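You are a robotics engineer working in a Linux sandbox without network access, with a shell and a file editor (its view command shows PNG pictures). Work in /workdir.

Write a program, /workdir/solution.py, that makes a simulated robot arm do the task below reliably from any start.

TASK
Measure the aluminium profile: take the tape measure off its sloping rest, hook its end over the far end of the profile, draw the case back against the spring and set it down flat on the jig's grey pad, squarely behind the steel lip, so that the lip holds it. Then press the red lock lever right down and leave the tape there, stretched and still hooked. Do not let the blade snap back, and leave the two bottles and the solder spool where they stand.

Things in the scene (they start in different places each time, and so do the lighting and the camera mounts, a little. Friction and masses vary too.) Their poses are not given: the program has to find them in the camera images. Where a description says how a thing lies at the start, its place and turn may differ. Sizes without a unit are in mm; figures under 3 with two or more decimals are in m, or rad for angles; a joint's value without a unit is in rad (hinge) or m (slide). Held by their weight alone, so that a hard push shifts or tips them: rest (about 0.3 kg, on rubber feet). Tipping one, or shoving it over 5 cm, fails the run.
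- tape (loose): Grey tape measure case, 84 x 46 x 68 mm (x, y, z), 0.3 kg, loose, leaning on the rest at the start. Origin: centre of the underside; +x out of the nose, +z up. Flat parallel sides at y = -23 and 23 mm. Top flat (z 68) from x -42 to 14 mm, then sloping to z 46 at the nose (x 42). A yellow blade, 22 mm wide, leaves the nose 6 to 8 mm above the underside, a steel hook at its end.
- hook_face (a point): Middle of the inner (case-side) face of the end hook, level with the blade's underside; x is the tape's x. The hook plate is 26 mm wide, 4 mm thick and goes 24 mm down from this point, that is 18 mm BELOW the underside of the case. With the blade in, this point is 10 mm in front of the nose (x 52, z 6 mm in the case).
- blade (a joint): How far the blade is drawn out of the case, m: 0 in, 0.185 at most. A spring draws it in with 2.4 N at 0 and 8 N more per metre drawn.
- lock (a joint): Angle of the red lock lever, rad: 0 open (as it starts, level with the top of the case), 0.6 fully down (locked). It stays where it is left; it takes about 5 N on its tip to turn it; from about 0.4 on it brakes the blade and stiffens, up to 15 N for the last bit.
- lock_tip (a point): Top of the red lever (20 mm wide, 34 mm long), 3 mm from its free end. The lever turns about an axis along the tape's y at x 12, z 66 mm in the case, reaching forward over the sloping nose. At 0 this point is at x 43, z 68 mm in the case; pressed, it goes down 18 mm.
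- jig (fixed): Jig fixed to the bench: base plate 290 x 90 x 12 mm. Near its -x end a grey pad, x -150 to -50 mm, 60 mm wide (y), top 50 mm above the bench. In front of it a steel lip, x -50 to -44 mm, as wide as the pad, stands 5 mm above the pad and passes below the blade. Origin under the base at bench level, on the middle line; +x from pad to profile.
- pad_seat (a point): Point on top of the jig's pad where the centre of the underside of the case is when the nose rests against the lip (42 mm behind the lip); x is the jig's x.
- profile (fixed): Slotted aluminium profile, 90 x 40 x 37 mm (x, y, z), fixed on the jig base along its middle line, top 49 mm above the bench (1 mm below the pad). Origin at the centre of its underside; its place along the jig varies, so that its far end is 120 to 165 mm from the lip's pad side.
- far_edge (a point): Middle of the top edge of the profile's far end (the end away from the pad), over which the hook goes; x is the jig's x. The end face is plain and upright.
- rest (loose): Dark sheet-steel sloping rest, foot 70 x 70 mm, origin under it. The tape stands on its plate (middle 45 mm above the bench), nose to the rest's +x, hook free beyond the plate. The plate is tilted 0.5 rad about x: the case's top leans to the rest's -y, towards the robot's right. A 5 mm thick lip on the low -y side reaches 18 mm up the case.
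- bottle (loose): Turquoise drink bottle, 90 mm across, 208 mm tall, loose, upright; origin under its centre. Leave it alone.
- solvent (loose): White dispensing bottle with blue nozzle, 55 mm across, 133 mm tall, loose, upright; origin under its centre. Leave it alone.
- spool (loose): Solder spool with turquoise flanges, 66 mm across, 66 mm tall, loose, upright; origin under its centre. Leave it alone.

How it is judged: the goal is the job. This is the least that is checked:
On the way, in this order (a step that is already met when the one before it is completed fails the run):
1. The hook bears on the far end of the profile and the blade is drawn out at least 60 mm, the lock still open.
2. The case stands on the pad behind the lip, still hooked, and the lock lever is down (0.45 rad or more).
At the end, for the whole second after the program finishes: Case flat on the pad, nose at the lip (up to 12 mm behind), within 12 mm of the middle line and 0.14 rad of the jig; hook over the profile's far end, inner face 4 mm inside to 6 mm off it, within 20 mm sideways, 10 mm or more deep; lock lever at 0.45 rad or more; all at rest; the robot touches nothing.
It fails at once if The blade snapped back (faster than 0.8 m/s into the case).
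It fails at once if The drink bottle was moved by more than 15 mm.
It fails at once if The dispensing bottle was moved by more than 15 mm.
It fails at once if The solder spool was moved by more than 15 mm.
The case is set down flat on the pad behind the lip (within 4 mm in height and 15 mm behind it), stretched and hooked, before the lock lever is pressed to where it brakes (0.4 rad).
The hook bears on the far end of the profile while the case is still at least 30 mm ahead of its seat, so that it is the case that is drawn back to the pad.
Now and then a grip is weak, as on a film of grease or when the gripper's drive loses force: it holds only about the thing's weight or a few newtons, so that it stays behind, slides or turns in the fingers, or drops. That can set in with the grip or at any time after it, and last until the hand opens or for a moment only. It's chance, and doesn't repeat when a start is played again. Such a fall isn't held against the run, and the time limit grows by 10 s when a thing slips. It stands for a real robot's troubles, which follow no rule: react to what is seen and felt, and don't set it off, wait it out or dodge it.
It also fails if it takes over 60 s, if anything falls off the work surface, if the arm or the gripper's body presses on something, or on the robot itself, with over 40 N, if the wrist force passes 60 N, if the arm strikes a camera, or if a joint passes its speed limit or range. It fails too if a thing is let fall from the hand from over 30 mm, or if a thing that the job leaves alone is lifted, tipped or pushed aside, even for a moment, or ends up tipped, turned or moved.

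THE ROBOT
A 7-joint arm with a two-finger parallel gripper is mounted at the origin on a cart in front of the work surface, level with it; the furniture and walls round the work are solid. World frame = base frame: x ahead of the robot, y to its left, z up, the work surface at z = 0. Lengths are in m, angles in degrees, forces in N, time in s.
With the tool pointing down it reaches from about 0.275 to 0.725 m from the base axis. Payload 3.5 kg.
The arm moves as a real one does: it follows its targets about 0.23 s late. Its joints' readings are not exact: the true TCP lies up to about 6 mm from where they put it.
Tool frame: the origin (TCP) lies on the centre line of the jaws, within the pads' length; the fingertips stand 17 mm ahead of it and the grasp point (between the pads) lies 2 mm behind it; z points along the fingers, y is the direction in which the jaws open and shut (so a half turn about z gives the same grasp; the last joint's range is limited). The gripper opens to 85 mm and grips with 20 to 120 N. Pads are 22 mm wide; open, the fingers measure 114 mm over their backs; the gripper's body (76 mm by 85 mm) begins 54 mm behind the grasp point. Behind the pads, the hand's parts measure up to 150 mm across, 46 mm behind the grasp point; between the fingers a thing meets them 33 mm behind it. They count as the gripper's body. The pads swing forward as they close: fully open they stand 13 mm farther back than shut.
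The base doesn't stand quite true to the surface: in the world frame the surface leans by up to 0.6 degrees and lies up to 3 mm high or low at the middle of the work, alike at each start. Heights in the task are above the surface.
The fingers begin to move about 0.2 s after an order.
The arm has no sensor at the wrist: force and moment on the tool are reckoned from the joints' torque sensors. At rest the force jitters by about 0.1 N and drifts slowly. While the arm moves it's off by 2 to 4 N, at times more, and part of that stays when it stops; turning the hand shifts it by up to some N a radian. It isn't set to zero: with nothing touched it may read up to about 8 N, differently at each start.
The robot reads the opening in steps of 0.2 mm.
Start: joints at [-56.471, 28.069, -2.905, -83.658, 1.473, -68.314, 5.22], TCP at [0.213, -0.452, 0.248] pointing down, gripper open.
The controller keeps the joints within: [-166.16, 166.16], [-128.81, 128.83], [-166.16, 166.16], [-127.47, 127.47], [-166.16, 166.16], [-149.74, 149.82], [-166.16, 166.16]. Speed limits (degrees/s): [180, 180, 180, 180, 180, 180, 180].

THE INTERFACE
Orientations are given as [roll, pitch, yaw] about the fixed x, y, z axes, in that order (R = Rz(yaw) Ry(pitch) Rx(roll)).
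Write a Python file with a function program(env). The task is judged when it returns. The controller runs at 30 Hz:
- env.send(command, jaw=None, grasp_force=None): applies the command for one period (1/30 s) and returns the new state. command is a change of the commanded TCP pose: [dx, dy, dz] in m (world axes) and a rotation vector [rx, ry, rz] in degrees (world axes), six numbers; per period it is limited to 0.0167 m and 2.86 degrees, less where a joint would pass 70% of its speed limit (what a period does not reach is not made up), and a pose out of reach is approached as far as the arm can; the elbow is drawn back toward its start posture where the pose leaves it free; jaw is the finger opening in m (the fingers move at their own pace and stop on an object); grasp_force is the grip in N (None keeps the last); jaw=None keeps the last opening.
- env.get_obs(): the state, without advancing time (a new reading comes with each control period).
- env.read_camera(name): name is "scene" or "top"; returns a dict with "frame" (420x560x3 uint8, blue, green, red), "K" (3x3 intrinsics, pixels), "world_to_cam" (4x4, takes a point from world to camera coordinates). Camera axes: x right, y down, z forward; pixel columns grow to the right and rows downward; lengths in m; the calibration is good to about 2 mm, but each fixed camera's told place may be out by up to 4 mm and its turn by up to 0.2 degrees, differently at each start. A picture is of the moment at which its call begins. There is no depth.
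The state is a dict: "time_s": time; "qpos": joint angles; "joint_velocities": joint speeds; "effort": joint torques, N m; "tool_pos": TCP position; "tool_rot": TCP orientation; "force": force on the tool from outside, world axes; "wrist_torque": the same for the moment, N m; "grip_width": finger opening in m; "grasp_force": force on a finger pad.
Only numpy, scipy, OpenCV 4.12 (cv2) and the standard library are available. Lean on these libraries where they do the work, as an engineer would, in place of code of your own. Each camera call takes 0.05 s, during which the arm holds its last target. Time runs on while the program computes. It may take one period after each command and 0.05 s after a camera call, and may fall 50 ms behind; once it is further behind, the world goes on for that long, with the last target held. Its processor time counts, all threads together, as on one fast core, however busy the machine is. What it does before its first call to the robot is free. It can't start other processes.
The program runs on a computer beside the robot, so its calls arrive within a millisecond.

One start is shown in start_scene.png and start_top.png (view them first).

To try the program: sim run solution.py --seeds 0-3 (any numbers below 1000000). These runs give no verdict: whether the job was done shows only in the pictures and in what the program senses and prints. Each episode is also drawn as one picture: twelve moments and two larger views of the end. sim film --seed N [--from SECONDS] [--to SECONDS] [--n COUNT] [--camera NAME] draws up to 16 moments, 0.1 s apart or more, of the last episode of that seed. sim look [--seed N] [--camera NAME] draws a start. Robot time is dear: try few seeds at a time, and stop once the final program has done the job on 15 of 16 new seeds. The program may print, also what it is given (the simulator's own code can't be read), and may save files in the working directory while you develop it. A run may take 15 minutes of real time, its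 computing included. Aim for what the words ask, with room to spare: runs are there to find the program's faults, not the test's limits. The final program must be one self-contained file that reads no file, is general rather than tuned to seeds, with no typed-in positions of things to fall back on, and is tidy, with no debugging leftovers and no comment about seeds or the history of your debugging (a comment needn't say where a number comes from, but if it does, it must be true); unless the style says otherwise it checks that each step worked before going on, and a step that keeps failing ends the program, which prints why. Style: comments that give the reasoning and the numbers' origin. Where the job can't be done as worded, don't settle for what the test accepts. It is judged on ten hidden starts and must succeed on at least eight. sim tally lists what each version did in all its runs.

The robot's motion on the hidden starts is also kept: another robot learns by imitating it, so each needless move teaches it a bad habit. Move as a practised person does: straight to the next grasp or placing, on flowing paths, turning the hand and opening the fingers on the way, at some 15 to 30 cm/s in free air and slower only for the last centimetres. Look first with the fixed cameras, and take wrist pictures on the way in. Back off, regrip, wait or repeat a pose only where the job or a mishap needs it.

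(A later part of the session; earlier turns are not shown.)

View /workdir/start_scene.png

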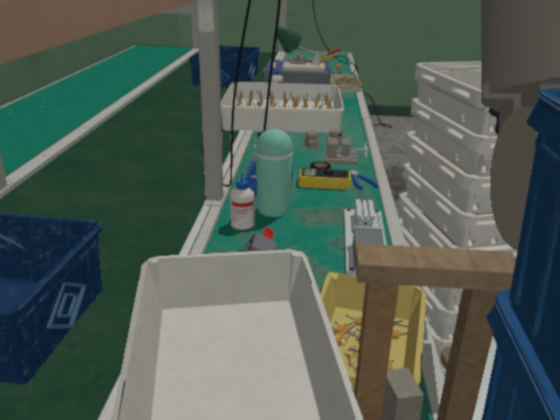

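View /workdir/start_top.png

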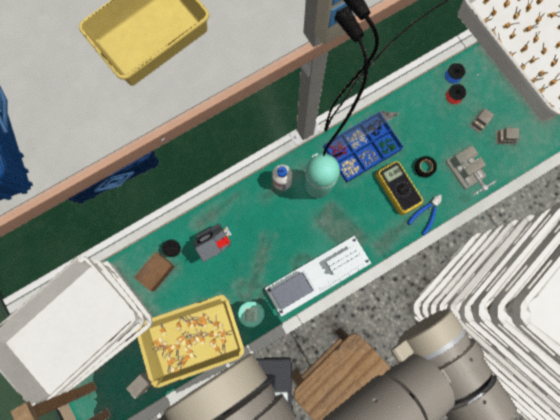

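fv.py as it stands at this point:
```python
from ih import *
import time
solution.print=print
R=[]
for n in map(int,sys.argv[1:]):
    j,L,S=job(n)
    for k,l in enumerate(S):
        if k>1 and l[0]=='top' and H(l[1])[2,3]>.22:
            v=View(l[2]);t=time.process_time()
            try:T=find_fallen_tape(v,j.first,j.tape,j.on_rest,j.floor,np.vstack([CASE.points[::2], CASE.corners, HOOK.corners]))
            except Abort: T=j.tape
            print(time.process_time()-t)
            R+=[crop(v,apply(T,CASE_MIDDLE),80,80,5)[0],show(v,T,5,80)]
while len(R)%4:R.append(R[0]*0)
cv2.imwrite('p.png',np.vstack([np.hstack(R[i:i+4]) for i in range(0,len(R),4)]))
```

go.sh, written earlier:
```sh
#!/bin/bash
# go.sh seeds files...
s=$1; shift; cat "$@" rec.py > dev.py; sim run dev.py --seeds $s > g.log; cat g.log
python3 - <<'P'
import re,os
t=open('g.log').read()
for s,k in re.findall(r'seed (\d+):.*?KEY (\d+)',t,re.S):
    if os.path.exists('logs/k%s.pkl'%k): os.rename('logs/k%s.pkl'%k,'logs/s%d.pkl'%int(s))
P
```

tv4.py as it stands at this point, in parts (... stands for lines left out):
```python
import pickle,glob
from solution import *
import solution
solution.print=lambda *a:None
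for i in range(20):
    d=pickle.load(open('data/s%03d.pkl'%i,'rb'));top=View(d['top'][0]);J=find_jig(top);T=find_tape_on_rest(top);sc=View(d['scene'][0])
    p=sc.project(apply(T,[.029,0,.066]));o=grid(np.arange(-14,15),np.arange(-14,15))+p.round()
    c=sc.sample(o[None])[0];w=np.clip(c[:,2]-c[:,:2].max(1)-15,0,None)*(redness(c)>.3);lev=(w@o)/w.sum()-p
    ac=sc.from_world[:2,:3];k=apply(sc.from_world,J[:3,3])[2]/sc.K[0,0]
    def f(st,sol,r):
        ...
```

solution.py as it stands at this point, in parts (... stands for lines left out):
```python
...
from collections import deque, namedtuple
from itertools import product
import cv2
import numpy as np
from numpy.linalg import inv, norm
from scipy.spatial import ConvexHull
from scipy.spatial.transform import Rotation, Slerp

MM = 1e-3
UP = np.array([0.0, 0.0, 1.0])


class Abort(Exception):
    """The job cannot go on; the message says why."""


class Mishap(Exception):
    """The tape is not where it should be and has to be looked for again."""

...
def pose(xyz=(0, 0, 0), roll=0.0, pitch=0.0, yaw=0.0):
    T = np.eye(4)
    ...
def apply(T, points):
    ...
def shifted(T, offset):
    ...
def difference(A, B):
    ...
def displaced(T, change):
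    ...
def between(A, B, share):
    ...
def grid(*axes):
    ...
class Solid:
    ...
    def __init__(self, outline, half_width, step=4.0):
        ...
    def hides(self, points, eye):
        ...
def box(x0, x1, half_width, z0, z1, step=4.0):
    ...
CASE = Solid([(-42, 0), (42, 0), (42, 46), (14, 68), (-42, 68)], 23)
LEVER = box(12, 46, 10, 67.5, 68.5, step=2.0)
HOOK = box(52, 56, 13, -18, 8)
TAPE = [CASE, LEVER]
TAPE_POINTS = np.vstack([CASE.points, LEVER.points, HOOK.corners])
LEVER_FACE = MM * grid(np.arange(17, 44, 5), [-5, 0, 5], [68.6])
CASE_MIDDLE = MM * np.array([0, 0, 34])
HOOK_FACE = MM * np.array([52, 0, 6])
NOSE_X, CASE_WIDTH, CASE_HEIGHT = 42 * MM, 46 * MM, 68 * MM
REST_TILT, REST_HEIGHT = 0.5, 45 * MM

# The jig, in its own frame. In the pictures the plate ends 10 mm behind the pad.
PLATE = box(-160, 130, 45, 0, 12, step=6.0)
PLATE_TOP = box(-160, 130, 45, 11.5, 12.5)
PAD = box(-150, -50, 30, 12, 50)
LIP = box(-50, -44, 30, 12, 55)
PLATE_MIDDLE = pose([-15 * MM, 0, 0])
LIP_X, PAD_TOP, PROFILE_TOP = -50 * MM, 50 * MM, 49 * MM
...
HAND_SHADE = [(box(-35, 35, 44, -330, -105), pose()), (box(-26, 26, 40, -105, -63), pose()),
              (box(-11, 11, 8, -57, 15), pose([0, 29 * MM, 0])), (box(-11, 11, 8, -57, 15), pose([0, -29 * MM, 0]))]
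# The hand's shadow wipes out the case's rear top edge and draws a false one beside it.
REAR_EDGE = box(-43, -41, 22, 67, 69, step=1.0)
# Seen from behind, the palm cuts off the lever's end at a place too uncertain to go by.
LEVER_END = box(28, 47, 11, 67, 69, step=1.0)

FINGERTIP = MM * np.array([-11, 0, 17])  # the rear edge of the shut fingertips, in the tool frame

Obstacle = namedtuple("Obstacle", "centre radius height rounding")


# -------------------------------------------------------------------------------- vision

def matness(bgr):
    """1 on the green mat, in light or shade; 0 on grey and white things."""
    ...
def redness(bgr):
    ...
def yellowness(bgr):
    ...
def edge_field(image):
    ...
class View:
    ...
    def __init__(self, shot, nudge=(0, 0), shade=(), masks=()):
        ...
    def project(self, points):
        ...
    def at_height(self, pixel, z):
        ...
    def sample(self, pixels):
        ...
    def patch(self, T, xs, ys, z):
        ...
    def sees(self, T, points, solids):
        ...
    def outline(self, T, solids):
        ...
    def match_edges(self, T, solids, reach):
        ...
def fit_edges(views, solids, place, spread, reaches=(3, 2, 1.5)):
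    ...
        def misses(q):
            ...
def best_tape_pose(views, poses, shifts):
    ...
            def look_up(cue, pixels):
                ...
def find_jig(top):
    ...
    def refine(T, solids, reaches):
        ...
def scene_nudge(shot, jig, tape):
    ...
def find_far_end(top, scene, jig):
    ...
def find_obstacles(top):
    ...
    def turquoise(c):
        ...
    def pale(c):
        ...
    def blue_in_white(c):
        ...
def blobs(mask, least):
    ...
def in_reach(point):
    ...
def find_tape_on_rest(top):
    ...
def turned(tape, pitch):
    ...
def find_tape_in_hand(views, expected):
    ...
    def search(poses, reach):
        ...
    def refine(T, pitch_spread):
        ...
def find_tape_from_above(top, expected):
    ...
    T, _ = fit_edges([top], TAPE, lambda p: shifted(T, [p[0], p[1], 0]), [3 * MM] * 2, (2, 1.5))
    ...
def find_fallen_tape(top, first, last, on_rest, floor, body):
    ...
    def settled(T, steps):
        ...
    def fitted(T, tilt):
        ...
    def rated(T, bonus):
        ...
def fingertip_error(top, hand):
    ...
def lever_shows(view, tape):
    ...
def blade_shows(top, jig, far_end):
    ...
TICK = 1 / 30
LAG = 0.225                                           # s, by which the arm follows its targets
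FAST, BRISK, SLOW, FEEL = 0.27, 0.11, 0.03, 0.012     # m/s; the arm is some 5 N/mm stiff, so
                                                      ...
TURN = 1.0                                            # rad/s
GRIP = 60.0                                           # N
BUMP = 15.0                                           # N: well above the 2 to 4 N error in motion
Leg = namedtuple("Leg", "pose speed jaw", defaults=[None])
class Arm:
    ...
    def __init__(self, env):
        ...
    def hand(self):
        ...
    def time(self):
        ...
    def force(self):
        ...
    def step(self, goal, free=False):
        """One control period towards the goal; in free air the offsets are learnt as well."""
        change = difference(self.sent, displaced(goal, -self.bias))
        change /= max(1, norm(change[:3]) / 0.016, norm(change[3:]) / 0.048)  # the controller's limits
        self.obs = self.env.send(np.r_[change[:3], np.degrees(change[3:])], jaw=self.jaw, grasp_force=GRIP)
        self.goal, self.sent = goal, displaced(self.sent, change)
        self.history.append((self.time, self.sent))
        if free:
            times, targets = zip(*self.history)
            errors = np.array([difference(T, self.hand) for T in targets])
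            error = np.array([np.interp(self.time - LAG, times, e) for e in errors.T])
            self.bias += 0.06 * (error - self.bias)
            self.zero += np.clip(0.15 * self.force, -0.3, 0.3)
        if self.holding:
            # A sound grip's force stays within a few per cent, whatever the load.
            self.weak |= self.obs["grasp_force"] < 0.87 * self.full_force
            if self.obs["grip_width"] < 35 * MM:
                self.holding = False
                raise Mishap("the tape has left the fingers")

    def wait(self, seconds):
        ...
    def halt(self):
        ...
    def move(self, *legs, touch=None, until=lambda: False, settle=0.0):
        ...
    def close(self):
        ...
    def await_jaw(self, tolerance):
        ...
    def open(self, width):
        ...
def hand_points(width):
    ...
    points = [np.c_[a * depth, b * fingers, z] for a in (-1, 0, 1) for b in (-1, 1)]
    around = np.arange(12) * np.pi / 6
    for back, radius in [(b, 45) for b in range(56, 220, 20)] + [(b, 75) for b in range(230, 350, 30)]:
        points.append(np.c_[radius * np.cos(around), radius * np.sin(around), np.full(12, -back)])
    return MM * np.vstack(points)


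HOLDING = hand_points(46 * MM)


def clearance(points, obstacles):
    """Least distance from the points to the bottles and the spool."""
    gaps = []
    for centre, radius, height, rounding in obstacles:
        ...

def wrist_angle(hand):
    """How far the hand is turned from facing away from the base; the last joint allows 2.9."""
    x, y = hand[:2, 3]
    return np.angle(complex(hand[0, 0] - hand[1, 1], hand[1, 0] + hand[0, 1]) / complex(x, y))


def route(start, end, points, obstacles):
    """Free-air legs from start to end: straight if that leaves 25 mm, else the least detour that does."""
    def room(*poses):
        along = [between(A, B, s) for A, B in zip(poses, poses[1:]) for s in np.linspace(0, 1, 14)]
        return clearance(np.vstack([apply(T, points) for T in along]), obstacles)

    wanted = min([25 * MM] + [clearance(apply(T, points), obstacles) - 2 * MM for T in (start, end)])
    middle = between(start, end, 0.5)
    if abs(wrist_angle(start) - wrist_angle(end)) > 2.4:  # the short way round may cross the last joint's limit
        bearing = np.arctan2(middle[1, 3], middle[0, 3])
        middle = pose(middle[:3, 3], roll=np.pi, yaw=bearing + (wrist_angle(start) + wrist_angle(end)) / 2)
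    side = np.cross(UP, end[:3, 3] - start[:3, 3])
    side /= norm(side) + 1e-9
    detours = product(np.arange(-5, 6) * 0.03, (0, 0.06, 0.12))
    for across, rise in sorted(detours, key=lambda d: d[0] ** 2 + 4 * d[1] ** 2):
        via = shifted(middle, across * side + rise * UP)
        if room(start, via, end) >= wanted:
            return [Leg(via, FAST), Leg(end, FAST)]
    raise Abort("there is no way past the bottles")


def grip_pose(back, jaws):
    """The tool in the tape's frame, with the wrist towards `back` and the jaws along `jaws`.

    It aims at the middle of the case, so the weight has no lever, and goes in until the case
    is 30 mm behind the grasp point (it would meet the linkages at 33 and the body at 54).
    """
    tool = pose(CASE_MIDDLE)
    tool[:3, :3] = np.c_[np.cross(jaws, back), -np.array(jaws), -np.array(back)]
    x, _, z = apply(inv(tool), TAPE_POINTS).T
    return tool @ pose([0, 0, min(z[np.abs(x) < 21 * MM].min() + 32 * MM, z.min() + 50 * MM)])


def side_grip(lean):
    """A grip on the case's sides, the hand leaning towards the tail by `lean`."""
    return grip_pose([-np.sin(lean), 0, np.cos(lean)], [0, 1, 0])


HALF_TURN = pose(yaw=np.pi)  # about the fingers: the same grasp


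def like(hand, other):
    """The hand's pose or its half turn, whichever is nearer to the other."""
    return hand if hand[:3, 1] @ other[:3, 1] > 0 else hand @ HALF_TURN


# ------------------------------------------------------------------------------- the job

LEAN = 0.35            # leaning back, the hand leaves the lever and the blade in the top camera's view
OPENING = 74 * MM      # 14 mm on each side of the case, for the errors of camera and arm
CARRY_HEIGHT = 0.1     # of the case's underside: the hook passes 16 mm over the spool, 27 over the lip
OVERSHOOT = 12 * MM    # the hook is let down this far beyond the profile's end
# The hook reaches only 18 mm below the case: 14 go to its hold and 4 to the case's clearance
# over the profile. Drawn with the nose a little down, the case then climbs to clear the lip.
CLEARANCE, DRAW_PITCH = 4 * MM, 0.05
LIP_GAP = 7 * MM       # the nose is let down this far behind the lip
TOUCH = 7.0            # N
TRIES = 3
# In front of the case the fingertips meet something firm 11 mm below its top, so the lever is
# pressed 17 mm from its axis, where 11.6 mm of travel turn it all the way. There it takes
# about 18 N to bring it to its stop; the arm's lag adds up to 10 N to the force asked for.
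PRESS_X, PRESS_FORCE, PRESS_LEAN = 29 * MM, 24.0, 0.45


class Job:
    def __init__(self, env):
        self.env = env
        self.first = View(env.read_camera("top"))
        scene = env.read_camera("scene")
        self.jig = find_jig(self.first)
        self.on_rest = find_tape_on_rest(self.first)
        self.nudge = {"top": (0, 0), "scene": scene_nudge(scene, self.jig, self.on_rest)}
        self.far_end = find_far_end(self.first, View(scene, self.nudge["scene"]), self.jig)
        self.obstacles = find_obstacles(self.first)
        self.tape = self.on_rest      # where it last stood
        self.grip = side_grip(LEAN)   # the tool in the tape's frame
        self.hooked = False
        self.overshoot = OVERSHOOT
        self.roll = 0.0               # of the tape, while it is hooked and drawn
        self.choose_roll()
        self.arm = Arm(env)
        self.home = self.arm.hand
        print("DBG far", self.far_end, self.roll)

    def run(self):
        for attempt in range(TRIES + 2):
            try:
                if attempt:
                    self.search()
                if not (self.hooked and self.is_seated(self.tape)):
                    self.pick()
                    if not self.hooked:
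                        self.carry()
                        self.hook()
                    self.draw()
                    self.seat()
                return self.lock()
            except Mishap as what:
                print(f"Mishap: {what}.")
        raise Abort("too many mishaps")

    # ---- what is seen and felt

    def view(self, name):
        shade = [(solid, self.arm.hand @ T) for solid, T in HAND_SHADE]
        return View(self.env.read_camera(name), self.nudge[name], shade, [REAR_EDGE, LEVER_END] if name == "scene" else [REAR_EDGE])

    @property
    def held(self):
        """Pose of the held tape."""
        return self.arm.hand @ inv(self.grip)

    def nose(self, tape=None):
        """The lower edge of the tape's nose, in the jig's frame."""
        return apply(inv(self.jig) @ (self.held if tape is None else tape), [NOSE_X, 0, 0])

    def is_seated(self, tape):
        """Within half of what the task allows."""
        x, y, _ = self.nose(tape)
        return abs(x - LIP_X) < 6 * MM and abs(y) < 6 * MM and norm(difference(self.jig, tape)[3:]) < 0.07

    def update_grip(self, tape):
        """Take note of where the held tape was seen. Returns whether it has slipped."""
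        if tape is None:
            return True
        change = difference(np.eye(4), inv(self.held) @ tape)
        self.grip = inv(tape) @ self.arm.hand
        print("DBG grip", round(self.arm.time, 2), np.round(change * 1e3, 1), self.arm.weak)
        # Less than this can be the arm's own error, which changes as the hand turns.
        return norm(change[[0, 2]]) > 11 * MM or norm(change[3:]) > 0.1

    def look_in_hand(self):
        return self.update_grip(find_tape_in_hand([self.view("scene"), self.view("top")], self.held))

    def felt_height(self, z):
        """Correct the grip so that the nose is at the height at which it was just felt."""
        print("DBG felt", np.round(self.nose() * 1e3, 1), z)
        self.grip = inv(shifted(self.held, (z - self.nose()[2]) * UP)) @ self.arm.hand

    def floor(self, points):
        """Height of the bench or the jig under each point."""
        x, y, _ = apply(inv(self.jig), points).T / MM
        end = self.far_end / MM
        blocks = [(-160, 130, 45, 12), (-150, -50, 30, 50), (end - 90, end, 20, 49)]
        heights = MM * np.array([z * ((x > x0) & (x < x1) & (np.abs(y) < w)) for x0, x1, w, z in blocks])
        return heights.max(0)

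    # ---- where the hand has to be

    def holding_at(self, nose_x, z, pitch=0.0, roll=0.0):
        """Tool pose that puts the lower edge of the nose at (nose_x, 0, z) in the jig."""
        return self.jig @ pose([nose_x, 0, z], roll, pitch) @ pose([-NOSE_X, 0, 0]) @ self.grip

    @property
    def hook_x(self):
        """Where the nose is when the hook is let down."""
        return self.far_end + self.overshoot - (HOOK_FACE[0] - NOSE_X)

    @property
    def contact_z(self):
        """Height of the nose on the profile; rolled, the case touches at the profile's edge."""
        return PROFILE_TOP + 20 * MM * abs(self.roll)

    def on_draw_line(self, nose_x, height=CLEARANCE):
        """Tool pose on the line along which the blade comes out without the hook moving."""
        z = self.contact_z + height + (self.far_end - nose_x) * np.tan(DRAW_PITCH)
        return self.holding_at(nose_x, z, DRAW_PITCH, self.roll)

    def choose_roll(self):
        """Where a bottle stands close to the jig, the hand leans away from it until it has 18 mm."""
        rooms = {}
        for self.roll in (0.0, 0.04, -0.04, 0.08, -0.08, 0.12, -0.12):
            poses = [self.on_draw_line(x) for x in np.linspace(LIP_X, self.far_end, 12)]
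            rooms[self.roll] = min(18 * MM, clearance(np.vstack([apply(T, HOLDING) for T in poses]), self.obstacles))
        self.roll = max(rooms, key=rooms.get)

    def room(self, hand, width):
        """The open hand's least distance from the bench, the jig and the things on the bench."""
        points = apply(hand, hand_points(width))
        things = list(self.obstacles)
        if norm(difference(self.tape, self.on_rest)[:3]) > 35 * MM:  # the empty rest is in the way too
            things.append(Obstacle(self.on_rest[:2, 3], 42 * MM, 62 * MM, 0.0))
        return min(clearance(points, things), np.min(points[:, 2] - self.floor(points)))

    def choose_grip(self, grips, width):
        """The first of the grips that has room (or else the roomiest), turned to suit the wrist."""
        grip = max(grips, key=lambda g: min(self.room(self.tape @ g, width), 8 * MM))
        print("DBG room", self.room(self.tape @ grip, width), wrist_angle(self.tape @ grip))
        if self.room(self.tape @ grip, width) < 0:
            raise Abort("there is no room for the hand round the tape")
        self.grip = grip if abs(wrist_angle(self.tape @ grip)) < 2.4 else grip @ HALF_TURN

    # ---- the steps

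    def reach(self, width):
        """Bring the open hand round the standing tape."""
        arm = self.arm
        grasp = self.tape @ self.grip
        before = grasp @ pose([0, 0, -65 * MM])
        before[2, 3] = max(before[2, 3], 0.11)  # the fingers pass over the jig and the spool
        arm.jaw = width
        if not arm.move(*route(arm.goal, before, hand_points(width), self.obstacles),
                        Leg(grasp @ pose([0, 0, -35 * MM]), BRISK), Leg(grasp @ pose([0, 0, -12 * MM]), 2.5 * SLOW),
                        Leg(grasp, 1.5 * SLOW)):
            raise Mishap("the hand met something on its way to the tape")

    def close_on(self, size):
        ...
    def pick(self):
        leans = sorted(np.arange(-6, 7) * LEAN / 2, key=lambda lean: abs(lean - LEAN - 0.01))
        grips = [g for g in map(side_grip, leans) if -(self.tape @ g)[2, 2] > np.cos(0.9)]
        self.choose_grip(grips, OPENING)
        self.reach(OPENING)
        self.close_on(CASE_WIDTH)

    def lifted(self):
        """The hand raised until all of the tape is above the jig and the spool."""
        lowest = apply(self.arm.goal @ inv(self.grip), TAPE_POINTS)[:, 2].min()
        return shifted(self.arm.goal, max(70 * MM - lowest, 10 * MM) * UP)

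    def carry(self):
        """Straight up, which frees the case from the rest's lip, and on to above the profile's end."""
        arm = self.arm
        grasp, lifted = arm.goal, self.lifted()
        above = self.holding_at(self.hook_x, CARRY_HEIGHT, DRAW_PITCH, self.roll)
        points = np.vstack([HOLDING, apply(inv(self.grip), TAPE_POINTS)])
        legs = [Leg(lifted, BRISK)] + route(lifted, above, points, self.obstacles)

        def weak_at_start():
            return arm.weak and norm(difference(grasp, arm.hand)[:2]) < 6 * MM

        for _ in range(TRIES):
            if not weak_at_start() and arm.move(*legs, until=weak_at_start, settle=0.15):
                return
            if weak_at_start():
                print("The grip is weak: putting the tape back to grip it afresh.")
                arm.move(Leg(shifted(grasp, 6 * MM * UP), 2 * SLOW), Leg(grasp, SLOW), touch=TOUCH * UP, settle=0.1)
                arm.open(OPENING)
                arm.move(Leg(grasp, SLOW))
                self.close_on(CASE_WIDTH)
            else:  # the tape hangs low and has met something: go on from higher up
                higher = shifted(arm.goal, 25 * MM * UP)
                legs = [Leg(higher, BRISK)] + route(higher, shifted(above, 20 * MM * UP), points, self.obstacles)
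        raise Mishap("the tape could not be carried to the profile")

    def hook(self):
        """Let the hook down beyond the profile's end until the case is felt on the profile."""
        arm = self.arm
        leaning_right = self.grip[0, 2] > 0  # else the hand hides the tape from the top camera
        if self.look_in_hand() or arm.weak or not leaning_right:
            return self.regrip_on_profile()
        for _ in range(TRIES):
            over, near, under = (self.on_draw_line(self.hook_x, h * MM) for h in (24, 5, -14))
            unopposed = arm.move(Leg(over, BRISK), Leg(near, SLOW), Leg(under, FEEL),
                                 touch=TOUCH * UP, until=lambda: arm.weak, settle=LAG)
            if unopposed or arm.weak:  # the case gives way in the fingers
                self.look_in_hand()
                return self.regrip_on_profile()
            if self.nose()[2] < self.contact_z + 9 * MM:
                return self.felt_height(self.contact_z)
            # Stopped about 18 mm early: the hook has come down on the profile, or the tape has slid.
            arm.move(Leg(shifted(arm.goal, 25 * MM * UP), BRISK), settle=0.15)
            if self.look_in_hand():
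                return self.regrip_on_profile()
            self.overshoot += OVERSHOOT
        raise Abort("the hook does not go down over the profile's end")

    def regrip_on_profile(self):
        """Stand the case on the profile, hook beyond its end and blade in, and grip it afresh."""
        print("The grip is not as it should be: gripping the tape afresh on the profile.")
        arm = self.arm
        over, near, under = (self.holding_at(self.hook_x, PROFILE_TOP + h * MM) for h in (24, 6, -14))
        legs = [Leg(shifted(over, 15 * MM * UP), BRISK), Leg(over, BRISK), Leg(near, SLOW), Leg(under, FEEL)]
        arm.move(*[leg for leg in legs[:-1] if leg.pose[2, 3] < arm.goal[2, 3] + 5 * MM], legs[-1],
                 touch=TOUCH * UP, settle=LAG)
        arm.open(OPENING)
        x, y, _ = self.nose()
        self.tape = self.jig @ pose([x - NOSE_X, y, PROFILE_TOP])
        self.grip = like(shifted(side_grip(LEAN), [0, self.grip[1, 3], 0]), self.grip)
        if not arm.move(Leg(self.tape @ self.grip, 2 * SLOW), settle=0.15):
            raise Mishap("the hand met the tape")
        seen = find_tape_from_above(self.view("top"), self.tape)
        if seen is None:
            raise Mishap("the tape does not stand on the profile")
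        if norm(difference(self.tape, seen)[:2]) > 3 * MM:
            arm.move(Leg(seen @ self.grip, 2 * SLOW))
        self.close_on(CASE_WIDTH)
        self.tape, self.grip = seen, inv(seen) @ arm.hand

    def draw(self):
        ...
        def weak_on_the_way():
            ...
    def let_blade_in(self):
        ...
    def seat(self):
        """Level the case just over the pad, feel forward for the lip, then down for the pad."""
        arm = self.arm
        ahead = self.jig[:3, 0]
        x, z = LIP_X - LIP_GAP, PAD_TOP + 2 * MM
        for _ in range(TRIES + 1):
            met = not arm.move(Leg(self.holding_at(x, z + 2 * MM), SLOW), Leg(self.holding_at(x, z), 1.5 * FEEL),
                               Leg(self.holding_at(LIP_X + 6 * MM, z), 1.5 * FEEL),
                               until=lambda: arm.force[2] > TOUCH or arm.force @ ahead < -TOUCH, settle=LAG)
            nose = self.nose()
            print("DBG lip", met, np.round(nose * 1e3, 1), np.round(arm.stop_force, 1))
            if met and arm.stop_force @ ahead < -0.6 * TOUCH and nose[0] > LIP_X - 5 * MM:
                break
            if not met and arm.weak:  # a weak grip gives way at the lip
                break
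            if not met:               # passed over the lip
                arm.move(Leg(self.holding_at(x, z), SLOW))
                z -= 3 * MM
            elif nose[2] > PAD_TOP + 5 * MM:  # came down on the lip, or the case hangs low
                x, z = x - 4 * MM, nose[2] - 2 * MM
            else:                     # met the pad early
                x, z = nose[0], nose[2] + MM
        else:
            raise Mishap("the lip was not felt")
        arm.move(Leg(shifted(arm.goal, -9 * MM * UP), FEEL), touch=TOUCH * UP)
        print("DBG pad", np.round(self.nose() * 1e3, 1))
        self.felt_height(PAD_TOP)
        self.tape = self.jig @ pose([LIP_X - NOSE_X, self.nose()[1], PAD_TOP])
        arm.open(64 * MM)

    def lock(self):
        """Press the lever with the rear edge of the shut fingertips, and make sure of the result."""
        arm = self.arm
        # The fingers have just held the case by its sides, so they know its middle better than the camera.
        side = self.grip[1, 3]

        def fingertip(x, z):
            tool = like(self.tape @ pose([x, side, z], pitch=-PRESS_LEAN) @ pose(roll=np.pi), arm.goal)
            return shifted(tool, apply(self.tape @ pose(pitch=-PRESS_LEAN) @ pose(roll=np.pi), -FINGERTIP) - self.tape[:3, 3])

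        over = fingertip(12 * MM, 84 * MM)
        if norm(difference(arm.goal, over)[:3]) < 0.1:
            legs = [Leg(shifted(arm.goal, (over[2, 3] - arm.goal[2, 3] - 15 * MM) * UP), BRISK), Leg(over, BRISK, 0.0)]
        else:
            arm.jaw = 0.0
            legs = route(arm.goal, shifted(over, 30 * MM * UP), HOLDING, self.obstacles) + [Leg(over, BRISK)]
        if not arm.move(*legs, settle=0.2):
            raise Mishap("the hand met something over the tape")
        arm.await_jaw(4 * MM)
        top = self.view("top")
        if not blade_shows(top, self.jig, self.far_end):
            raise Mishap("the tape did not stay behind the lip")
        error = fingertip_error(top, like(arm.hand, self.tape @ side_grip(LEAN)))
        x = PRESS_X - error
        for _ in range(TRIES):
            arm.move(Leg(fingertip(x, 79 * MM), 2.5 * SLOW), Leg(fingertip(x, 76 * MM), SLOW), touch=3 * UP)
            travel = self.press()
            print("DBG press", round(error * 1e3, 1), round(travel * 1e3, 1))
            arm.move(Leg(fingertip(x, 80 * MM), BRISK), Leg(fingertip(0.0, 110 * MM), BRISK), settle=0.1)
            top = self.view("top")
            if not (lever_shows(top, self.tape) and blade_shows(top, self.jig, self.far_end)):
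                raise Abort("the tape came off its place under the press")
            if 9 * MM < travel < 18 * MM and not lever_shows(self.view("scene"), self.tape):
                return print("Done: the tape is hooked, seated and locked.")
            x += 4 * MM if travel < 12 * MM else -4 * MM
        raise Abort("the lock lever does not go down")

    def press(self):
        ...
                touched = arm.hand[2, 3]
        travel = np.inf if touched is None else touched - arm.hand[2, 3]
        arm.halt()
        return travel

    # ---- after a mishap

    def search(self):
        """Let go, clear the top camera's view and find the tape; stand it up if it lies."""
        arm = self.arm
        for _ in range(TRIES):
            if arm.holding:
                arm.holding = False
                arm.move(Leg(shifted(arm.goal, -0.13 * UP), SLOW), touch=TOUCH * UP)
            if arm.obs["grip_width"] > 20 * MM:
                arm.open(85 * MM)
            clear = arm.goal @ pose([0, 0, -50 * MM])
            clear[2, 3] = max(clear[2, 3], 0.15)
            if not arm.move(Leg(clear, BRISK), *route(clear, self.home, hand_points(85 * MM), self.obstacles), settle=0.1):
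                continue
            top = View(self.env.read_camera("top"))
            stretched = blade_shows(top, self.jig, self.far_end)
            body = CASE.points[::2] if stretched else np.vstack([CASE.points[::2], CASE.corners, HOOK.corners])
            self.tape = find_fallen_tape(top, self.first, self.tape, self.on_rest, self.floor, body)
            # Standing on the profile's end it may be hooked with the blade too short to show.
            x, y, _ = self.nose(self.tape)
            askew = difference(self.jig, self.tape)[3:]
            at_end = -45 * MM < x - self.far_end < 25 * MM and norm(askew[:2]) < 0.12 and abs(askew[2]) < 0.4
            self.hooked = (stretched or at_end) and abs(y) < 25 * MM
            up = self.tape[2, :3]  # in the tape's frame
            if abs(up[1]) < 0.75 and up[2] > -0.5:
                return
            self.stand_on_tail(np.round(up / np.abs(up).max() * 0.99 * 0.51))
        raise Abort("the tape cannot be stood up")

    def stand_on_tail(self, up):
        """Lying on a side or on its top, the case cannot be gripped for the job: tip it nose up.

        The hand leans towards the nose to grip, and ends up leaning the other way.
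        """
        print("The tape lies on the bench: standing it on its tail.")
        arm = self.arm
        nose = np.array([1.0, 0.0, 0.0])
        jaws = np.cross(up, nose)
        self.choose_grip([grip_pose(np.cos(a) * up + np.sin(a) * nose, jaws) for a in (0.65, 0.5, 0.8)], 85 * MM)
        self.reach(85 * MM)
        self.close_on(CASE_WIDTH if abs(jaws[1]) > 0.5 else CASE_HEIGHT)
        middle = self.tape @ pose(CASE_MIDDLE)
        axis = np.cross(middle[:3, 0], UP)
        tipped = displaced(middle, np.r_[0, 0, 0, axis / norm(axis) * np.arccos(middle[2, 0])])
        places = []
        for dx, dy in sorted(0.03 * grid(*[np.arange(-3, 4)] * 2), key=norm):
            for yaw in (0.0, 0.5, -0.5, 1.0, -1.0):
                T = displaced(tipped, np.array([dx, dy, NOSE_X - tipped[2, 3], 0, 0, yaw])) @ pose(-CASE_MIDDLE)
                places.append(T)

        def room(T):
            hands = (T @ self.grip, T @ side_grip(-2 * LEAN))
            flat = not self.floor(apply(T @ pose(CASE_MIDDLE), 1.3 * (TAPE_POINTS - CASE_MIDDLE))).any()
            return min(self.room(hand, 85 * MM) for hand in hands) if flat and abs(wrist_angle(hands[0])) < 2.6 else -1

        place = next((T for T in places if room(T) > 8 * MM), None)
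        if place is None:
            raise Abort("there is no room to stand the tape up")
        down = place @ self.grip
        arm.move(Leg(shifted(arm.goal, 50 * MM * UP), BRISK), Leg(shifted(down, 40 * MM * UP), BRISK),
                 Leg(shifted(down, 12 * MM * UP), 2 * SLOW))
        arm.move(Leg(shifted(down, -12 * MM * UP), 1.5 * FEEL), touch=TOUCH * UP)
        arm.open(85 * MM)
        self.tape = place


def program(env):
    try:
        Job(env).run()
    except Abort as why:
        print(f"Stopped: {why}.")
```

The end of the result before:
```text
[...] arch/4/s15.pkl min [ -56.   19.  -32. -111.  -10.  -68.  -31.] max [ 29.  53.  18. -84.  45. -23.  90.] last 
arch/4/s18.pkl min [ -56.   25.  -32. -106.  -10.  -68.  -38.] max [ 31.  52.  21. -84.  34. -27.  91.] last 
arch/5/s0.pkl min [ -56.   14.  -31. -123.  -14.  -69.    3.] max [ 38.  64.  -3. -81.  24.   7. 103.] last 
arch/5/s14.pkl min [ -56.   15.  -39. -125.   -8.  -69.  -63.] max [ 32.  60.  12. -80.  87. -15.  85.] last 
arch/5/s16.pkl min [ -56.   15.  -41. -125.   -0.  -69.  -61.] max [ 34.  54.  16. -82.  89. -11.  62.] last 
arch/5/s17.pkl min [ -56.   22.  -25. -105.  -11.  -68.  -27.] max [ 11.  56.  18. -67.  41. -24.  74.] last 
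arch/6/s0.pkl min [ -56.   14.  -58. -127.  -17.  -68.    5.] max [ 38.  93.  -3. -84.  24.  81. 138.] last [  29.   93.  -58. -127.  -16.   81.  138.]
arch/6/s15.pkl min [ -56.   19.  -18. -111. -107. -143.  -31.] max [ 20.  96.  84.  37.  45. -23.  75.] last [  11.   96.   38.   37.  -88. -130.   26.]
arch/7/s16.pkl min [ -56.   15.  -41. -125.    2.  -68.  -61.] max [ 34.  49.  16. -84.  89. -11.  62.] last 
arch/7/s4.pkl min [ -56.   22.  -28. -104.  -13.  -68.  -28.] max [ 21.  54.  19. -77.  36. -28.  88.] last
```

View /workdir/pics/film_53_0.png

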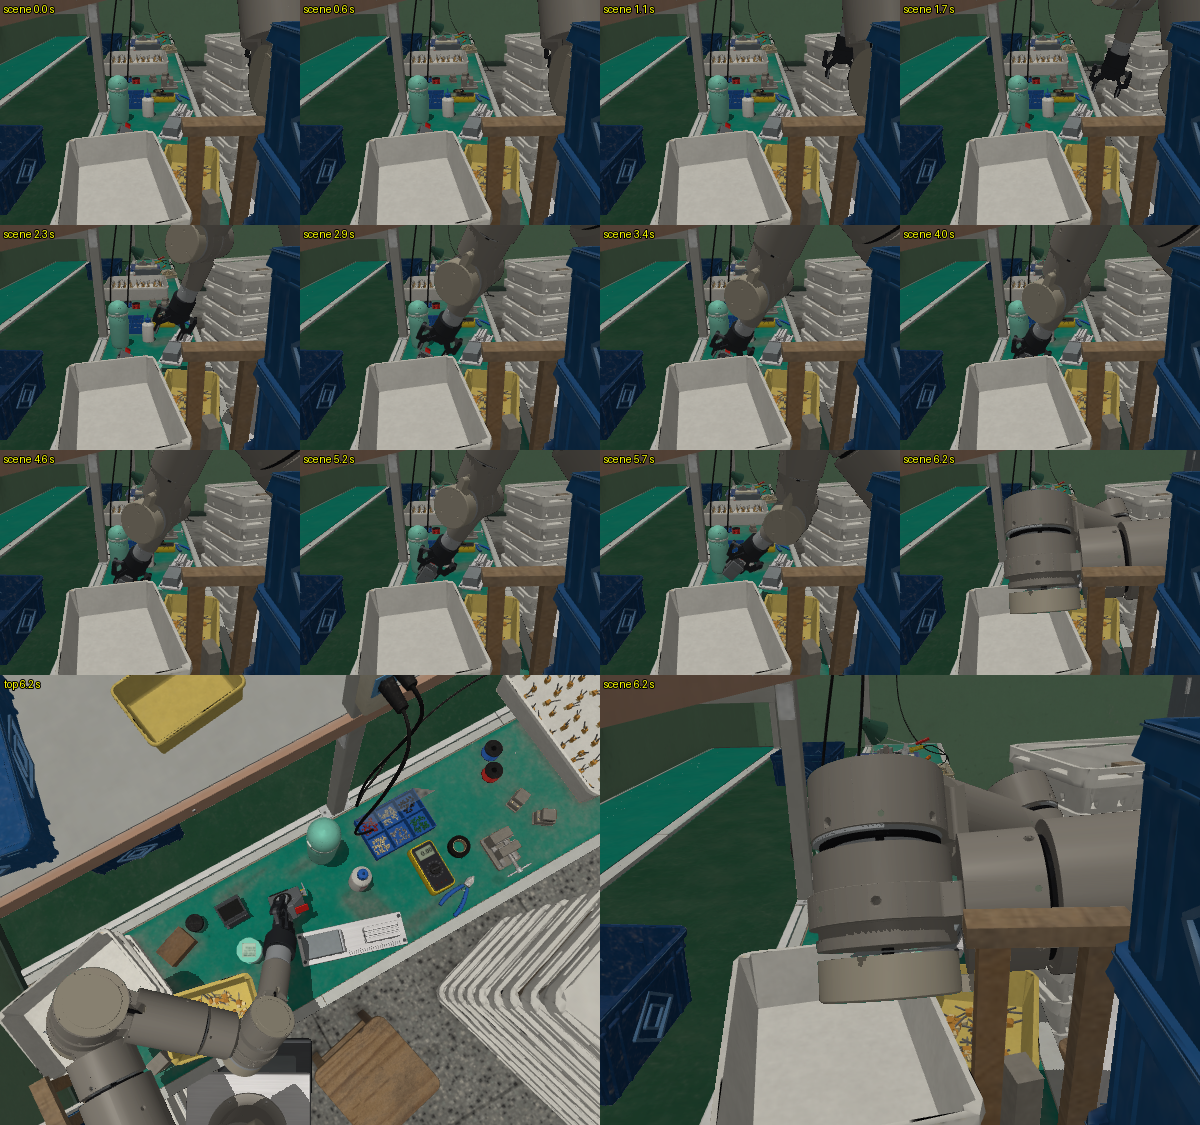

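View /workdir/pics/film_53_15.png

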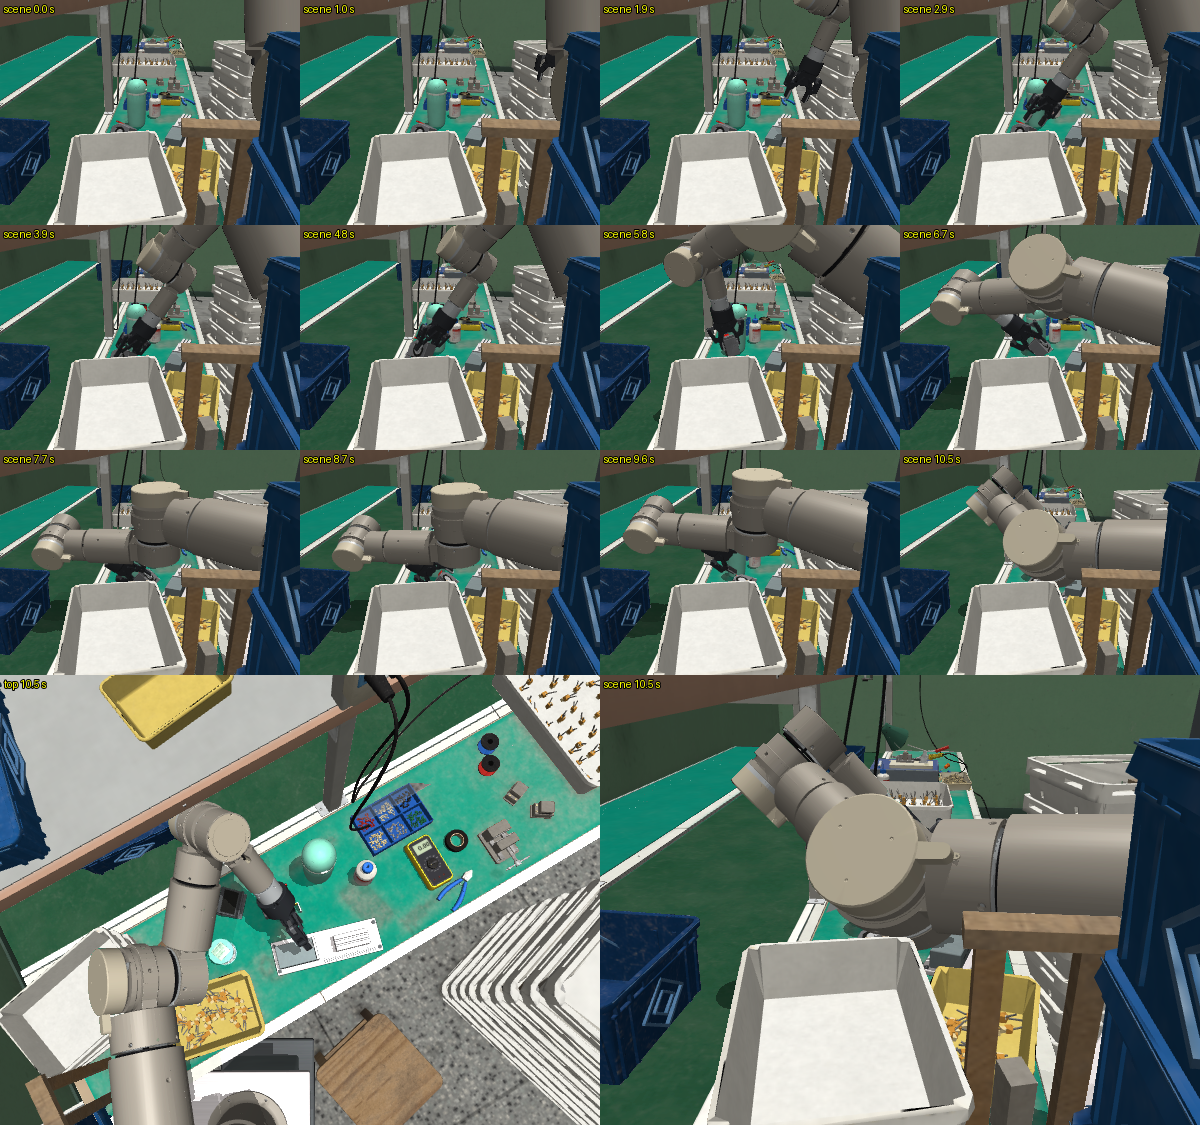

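```bash
cd /workdir; python3 - <<'E'
s=open('solution.py').read()
def cut(a,b,new):
    global s
    i=s.index(a);j=s.index(b,i) if b else len(s);s=s[:i]+new+s[j:]
def rep(a,b):
    global s
    assert a in s,a
    s=s.replace(a,b)
rep('''        if self.holding:
''','''        if self.obs["qpos"][1] > 80:  # from about 90 degrees on, the upper arm meets the bins
            raise Abort("the elbow is dropping towards the bench")
        if self.holding:
''')
cut("        places = []\n","        down = place",'''
        def suits(T):
            """Whether the bench is free there, and the arm can both set it down and grip it again."""
            hands = (T @ self.grip, T @ side_grip(-2 * LEAN))
            return (not self.floor(apply(T @ pose(CASE_MIDDLE), 1.3 * (TAPE_POINTS - CASE_MIDDLE))).any()
                    and abs(wrist_angle(hands[0])) < 2.6
                    and all(at_ease(hand) and self.room(hand, 85 * MM) > 8 * MM for hand in hands))

        moves = sorted(grid(*[np.arange(-3, 4)] * 3), key=norm) * np.array([0.03, 0.03, 0.4])
        places = (displaced(tipped, np.array([dx, dy, NOSE_X - tipped[2, 3], 0, 0, yaw])) @ pose(-CASE_MIDDLE)
                  for dx, dy, yaw in moves)
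        place = next(filter(suits, places), None)
        if place is None:
            raise Abort("there is no room to stand the tape up")
''')
rep("def route(",'''def at_ease(hand):
    """Whether the wrist is at a distance from the base at which the elbow stays up."""
    return 0.35 < norm(apply(hand, [0, 0, -0.35])[:2]) < 0.66


def route(''')
open('solution.py','w').write(s)
E
cat > worst.py <<'E'

def run(self):
    arm=self.arm
    for x,y,yaw in((.50,-.04,-68),(.52,.03,-55),(.56,.05,-70)):
        self.tape=pose([x,y,.075],roll=.5,yaw=np.radians(yaw));self.grip=side_grip(LEAN);Q=[]
        self.reach(OPENING);arm.wait(.6);print(x,y,yaw,arm.obs['qpos'].round(),np.round(difference(arm.goal,arm.hand)*1e3))
        def rec(): Q.append(arm.obs['qpos'])
        arm.move(Leg(shifted(arm.goal,.03*UP),BRISK),Leg(self.holding_at(self.hook_x,.1),FAST),until=rec);print('  max',np.max(Q,0).round(),np.min(Q,0).round())
        arm.move(Leg(self.home,FAST))
Job.run=run
E
./go.sh 13 solution.py worst.py
cat > lay.py <<'E'

_carry=Job.carry
def carry(self):
    if hasattr(self,'laid'): return _carry(self)
    self.laid=1;arm=self.arm
    T=pose([.63,-.09,.03],roll=.66,yaw=-.9) if self.far_end>.1 else pose([.57,-.09,.03],roll=-.55,yaw=-1.2)
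    arm.weak=False
    arm.move(Leg(self.lifted(),BRISK),Leg(shifted(T,[0,0,.05])@self.grip,BRISK),Leg(T@self.grip,.06),settle=.2)
    arm.open(.085);arm.wait(.4);raise Mishap('LAID')
Job.carry=carry
E
./go.sh 0,15 solution.py lay.py;  python3 fv.py 0 15 >/dev/null
```

View /workdir/p.png

```text
seed 13: ran (22.88 s, 0.28 s of it while the program computed)
  peaks (forces smoothed over 0.04 s; joint_speed as a share of its limit): {'wrist_N': 1.56, 'joint_speed': 0.54}
  printed:
    KEY 46537
    DBG rest 0.99
    DBG far 0.073 0.0
    0.5 -0.04 -68 [  25.   36.  -18. -125.   28.   11.   58.] [ 1.  0. -0. -2. -1.  0.]
      max [ 28.  47. -18. -92.  28.  11.  62.] [  16.   34.  -31. -125.   10.  -33.   58.]
    0.52 0.03 -55 [  22.   32.  -10. -124.   28.   10.   47.] [ 0.  0. -1.  0. -0. -3.]
      max [ 27.  49. -10. -89.  28.  10.  60.] [  16.   30.  -31. -124.   10.  -36.   47.]
    0.56 0.05 -70 [  47.   50.  -33. -111.   18.    1.   87.] [ 1.  0.  0. -0. -4. -1.]
      max [ 48.  50. -25. -91.  19.   1.  87.] [  13.   43.  -34. -111.   -1.  -36.   70.]
seed 13 drawn, picture: /workdir/pics/film_56_13.png
1 run
archived 8
seed 0: ran (32.07 s, 1.45 s of it while the program computed)
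  peaks (forces smoothed over 0.04 s; joint_speed as a share of its limit): {'wrist_N': 26.27, 'joint_speed': 0.47}
  printed:
    KEY 24224
    DBG rest 0.99
    DBG far 0.109 0.0
    DBG room 0.012936883227716132 -1.2189810119395674
    Mishap: LAID.
    DBG fallen 3 [0.31 1.08 0.99 1.07 1.01 0.63 0.83 0.61 0.7  0.72 0.61 0.62 0.85] [ 0.633 -0.087  0.008] [-0.01 -0.19 -0.79]
    DBG room 0.0307732808652251 -0.6679501127655748
    DBG near 0.78 [-0.3  1.9 -0.8 -0.  -3.4  0. ]
    DBG grip 18.73 [-0.5  1.9 -0.8 -0.  -0.   0. ] False
    DBG stop 20.6 True False [-0.   1.2  9.7]
    DBG felt [113.1   1.5  48.9] 0.049
    DBG above 0.97 [ 0. -1.  0.]
    DBG grip 23.17 [ 0. -1.  0.  0.  0.  0.] False
    DBG stop 24.52 False False [-3.3  6.7  2.1]
    DBG lip True [-49.1  -0.5  51.3] [-3.3  6.7  2.1]
    DBG stop 25.48 True False [-1.5  2.3  9.1]
    DBG pad [-49.   -1.6  49.8]
    DBG felt [-49.   -1.6  49.8] 0.05
    DBG press -0.5 11.7
    Done: the tape is hooked, seated and locked.
seed 15: ran (31.22 s, 1.1 s of it while the program computed)
  peaks (forces smoothed over 0.04 s; joint_speed as a share of its limit): {'wrist_N': 34.29, 'joint_speed': 0.54}
  printed:
    KEY 10276
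    DBG rest 1.04
    DBG far 0.096 0.0
    DBG room 0.0426230255714944 -0.34716074507700834
    Mishap: LAID.
    DBG fallen 2 [0.29 1.16 1.09 0.67 0.84 0.69 0.71 0.64 0.64 0.66 0.6  0.57 0.46] [ 0.569 -0.094  0.008] [-0.01 -0.2  -1.28]
    DBG room 0.031085068382970295 -1.1319453336780185
    DBG near 0.79 [-3.1 -1.6 -0.7 -0.  56.1  0. ]
    DBG grip 18.12 [ 0.3 -1.6 -2.5 -0.   0.1  0. ] False
    DBG stop 19.88 True False [-0.9  2.2  8.9]
    DBG felt [99.2  1.1 49.5] 0.049
    DBG above 0.94 [ 0.4 -0.6  0. ]
    DBG grip 22.32 [ 0.4 -0.6  0.  -0.  -0.   0. ] False
    DBG stop 23.6 False False [-1.9  9.1  1. ]
    DBG lip True [-49.8  -1.6  51.4] [-1.9  9.1  1. ]
    DBG stop 24.57 True False [-3.6  5.7 10.3]
    DBG pad [-50.2  -3.1  48.9]
    DBG felt [-50.2  -3.1  48.9] 0.05
    DBG press -5.0 12.3
    Done: the tape is hooked, seated and locked.
seed 0 drawn, picture: /workdir/pics/film_58_0.png
seed 15 drawn, picture: /workdir/pics/film_58_15.png
2 run
archived 9
```

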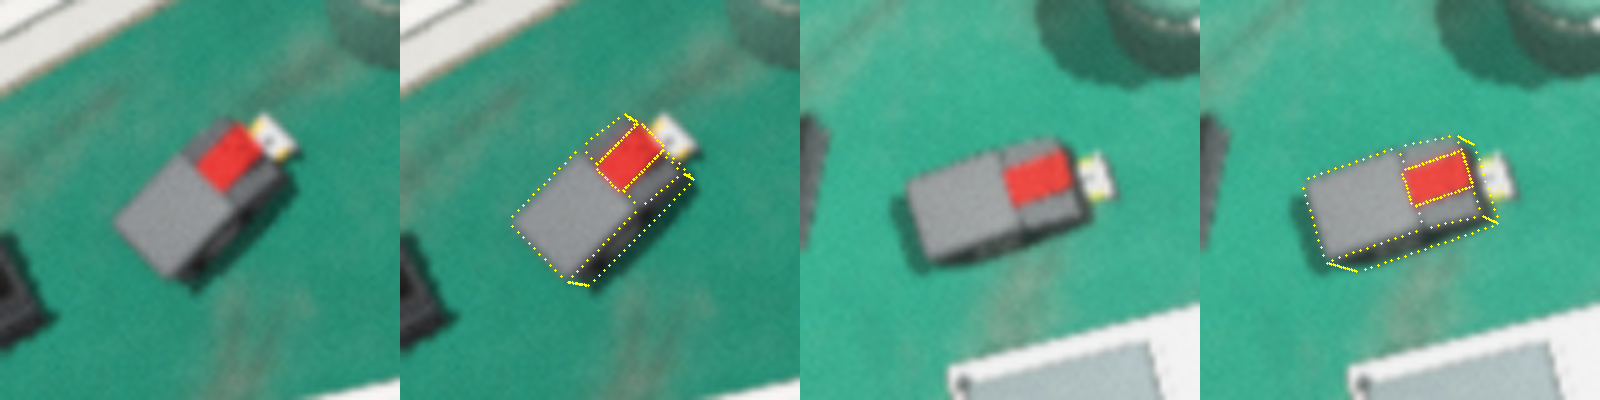

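```bash
cd /workdir; cp solution.py solution_dbg_old.py; python3 - <<'E'
import re
s=open('solution.py').read()
def cut(a,b,new):
    global s
    i=s.index(a);j=s.index(b,i) if b else len(s);s=s[:i]+new+s[j:]
def rep(a,b):
    global s
    assert a in s,a
    s=s.replace(a,b)
s=re.sub(r'^ *print\("DBG.*\n','',s,flags=re.M)
cut("def at_ease(","def route(","")
cut("def grip_pose(","HALF_TURN =",'''def side_grip(lean):
    """The tool in the tape's frame, gripping the sides and leaning towards the tail by `lean`.

    It aims at the middle of the case, so the weight has no lever, and goes in until the case
    is 30 mm behind the grasp point (it would meet the linkages at 33 and the body at 54).
    """
    tool = pose(CASE_MIDDLE, pitch=-lean) @ pose(roll=np.pi)
    x, _, z = apply(inv(tool), TAPE_POINTS).T
    return tool @ pose([0, 0, min(z[np.abs(x) < 21 * MM].min() + 32 * MM, z.min() + 50 * MM)])


''')
rep("HALF_TURN = pose(yaw=np.pi)  # about the fingers: the same grasp\n\n\n","")
rep("Obstacle = named","HALF_TURN = pose(yaw=np.pi)              # about the fingers: the same grasp\n\nObstacle = named")
rep("NOSE_X, CASE_WIDTH, CASE_HEIGHT = 42 * MM, 46 * MM, 68 * MM","NOSE_X, CASE_WIDTH = 42 * MM, 46 * MM")
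rep("hand_points(46 * MM)","hand_points(CASE_WIDTH)")
rep("UP = np.array([0.0, 0.0, 1.0])\n","UP = np.array([0.0, 0.0, 1.0])\n\ncv2.setNumThreads(1)  # all threads' time counts, and the pictures are small\n")
cut("    def on_draw_line","    # ---- the steps",'''    def on_draw_line(self, nose_x, height=CLEARANCE):
        """Tool pose on the line along which the blade comes out without the hook moving."""
        z = self.contact_z + height + (self.far_end - nose_x) * np.tan(DRAW_PITCH)
        return self.holding_at(nose_x, z, DRAW_PITCH, self.roll)

    def choose_roll(self):
        """Where a bottle stands close to the jig, the hand leans away from it until it has 18 mm."""
        def room(roll):
            poses = [self.holding_at(x, PROFILE_TOP + CLEARANCE, DRAW_PITCH, roll)
                     for x in np.linspace(LIP_X, self.far_end, 12)]
            return min(clearance(np.vstack([apply(T, HOLDING) for T in poses]), self.obstacles), 18 * MM)

        return max((0.0, 0.04, -0.04, 0.08, -0.08, 0.12, -0.12), key=room)

    def choose_grip(self):
        """The usual grip if the open hand has 8 mm of room there, else the nearest or roomiest one."""
        things = list(self.obstacles)
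        if norm(difference(self.tape, self.on_rest)[:3]) > 35 * MM:  # the empty rest is in the way too
            things.append(Obstacle(self.on_rest[:2, 3], 42 * MM, 62 * MM, 0.0))

        def room(grip):
            points = apply(self.tape @ grip, hand_points(OPENING))
            return min(clearance(points, things), np.min(points[:, 2] - self.floor(points)), 8 * MM)

        # With the hand more than about 0.8 rad off upright, the elbow drops towards the bench.
        grips = [side_grip(share * LEAN) for share in (1, 0.75, 1.5, 0.5, 2, 0)]
        grips = [grip for grip in grips if -(self.tape @ grip)[2, 2] > np.cos(0.8)]
        if not grips:
            raise Abort("the tape has fallen over, and its sides cannot be reached")
        grip = max(grips, key=room)
        if room(grip) < -3 * MM:  # the hand's model is a little larger than the hand
            raise Abort("there is no room for the hand round the tape")
        return grip if abs(wrist_angle(self.tape @ grip)) < 2.4 else grip @ HALF_TURN

''')
cut("        self.roll = 0.0  ","        self.arm = Arm(env)","        self.roll = self.choose_roll()  # of the tape, while it is hooked and drawn\n")
rep("self.tape = self.on_rest      #","self.tape = self.on_rest        #");rep("self.grip = side_grip(LEAN)   #","self.grip = side_grip(LEAN)     #")
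rep("        self.hooked = False\n","        self.hooked = False             # whether it was found standing with its hook in place\n")
cut("    def reach(self","    def lifted",'''    def close_on_case(self):
        if abs(self.arm.close() - CASE_WIDTH) > 4 * MM:
            raise Mishap("the fingers did not close squarely on the case")

    def pick(self):
        """Come in along the fingers, slowing down as they pass round the case, and grip it."""
        arm = self.arm
        self.grip = self.choose_grip()
        grasp = self.tape @ self.grip
        before, around, almost = (grasp @ pose([0, 0, -back * MM]) for back in (65, 35, 12))
        before[2, 3] = max(before[2, 3], 0.11)  # the fingers pass over the jig and the spool
        arm.jaw = OPENING
        if not arm.move(*route(arm.goal, before, hand_points(OPENING), self.obstacles),
                        Leg(around, BRISK), Leg(almost, 2.5 * SLOW), Leg(grasp, 1.5 * SLOW)):
            raise Mishap("the hand met something on its way to the tape")
        self.close_on_case()

''')
cut("    def lifted","    def carry","")
rep("        grasp, lifted = arm.goal, self.lifted()\n","""        grasp = arm.goal
        lowest = apply(grasp @ inv(self.grip), TAPE_POINTS)[:, 2].min()
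        lifted = shifted(grasp, max(70 * MM - lowest, 10 * MM) * UP)  # all of it above the jig and the spool
""")
s=s.replace("self.close_on(CASE_WIDTH)","self.close_on_case()")
rep('''        leaning_right = self.grip[0, 2] > 0  # else the hand hides the tape from the top camera
        if self.look_in_hand() or arm.weak or not leaning_right:''','''        too_upright = self.grip[0, 2] < np.sin(0.6 * LEAN)  # the hand would hide the tape from the top camera
        if self.look_in_hand() or arm.weak or too_upright:''')
cut("    def search(self)","def program",'''    def search(self):
        """Put down whatever is held, clear the top camera's view and find the tape again."""
        arm = self.arm
        if arm.holding:
            arm.holding = False
            arm.move(Leg(shifted(arm.goal, -0.13 * UP), SLOW), touch=TOUCH * UP)
        if arm.obs["grip_width"] > 20 * MM:
            arm.open(OPENING)
        clear = arm.goal @ pose([0, 0, -50 * MM])
        clear[2, 3] = max(clear[2, 3], 0.15)
        if not arm.move(Leg(clear, BRISK), *route(clear, self.home, hand_points(OPENING), self.obstacles), settle=0.1):
            raise Mishap("the hand met something as it withdrew")
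        top = View(self.env.read_camera("top"))
        stretched = blade_shows(top, self.jig, self.far_end)
        body = np.vstack([CASE.points[::2], CASE.corners] + ([] if stretched else [HOOK.corners]))
        self.tape = find_fallen_tape(top, self.first, self.tape, self.on_rest, self.floor, body)
        # Standing on the profile's end it may be hooked with the blade too short to show.
        x, y, _ = self.nose(self.tape)
        askew = difference(self.jig, self.tape)[3:]
        at_end = -45 * MM < x - self.far_end < 25 * MM and norm(askew[:2]) < 0.12 and abs(askew[2]) < 0.4
        self.hooked = (stretched or at_end) and abs(y) < 25 * MM


''')
rep('''                return print("Done: the tape is hooked, seated and locked.")
''','''                print(f"Done: hooked, seated {self.nose(self.tape)[1] / MM:+.0f} mm from the middle line, "
                      f"lever pressed {travel / MM:.1f} mm to its stop.")
                return
            # A short travel means the press was too near the lever's axis, a long one too far from it.
''')
rep('''            tool = like(self.tape @ pose([x, side, z], pitch=-PRESS_LEAN) @ pose(roll=np.pi), arm.goal)
            return shifted(tool, apply(self.tape @ pose(pitch=-PRESS_LEAN) @ pose(roll=np.pi), -FINGERTIP) - self.tape[:3, 3])
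''','''            tool = self.tape @ pose([x, side, z], pitch=-PRESS_LEAN) @ pose(roll=np.pi) @ pose(-FINGERTIP)
            return like(tool, arm.goal)
''')
rep('''        if norm(difference(arm.goal, over)[:3]) < 0.1:
            legs = [Leg(shifted(arm.goal, (over[2, 3] - arm.goal[2, 3] - 15 * MM) * UP), BRISK), Leg(over, BRISK, 0.0)]
''','''        if norm(difference(arm.goal, over)[:3]) < 0.1:  # the fingers shut once their tips have cleared the case
            clear = shifted(arm.goal, (over[2, 3] - arm.goal[2, 3] - 15 * MM) * UP)
            legs = [Leg(clear, BRISK), Leg(over, BRISK, jaw=0.0)]
''')
rep("# The fingers have just held the case by its sides, so they know its middle better than the camera.","# The hand's sideways offset as it held the case puts the shut fingers on its middle.")
rep('''        self.felt_height(PAD_TOP)
        self.tape = self.jig''','''        self.tape = self.jig''')
rep('''        arm.move(Leg(shifted(arm.goal, -9 * MM * UP), FEEL), touch=TOUCH * UP)
''','''        if arm.move(Leg(shifted(arm.goal, -12 * MM * UP), FEEL), touch=TOUCH * UP, settle=LAG) and not arm.weak:
            raise Mishap("the pad was not felt")
''')
open('solution.py','w').write(s)
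E
awk 'length>120{print FILENAME": "FNR}' solution.py; python3 -c "import solution"; sed -n '/^# -* the arm/,$p' solution.py
```

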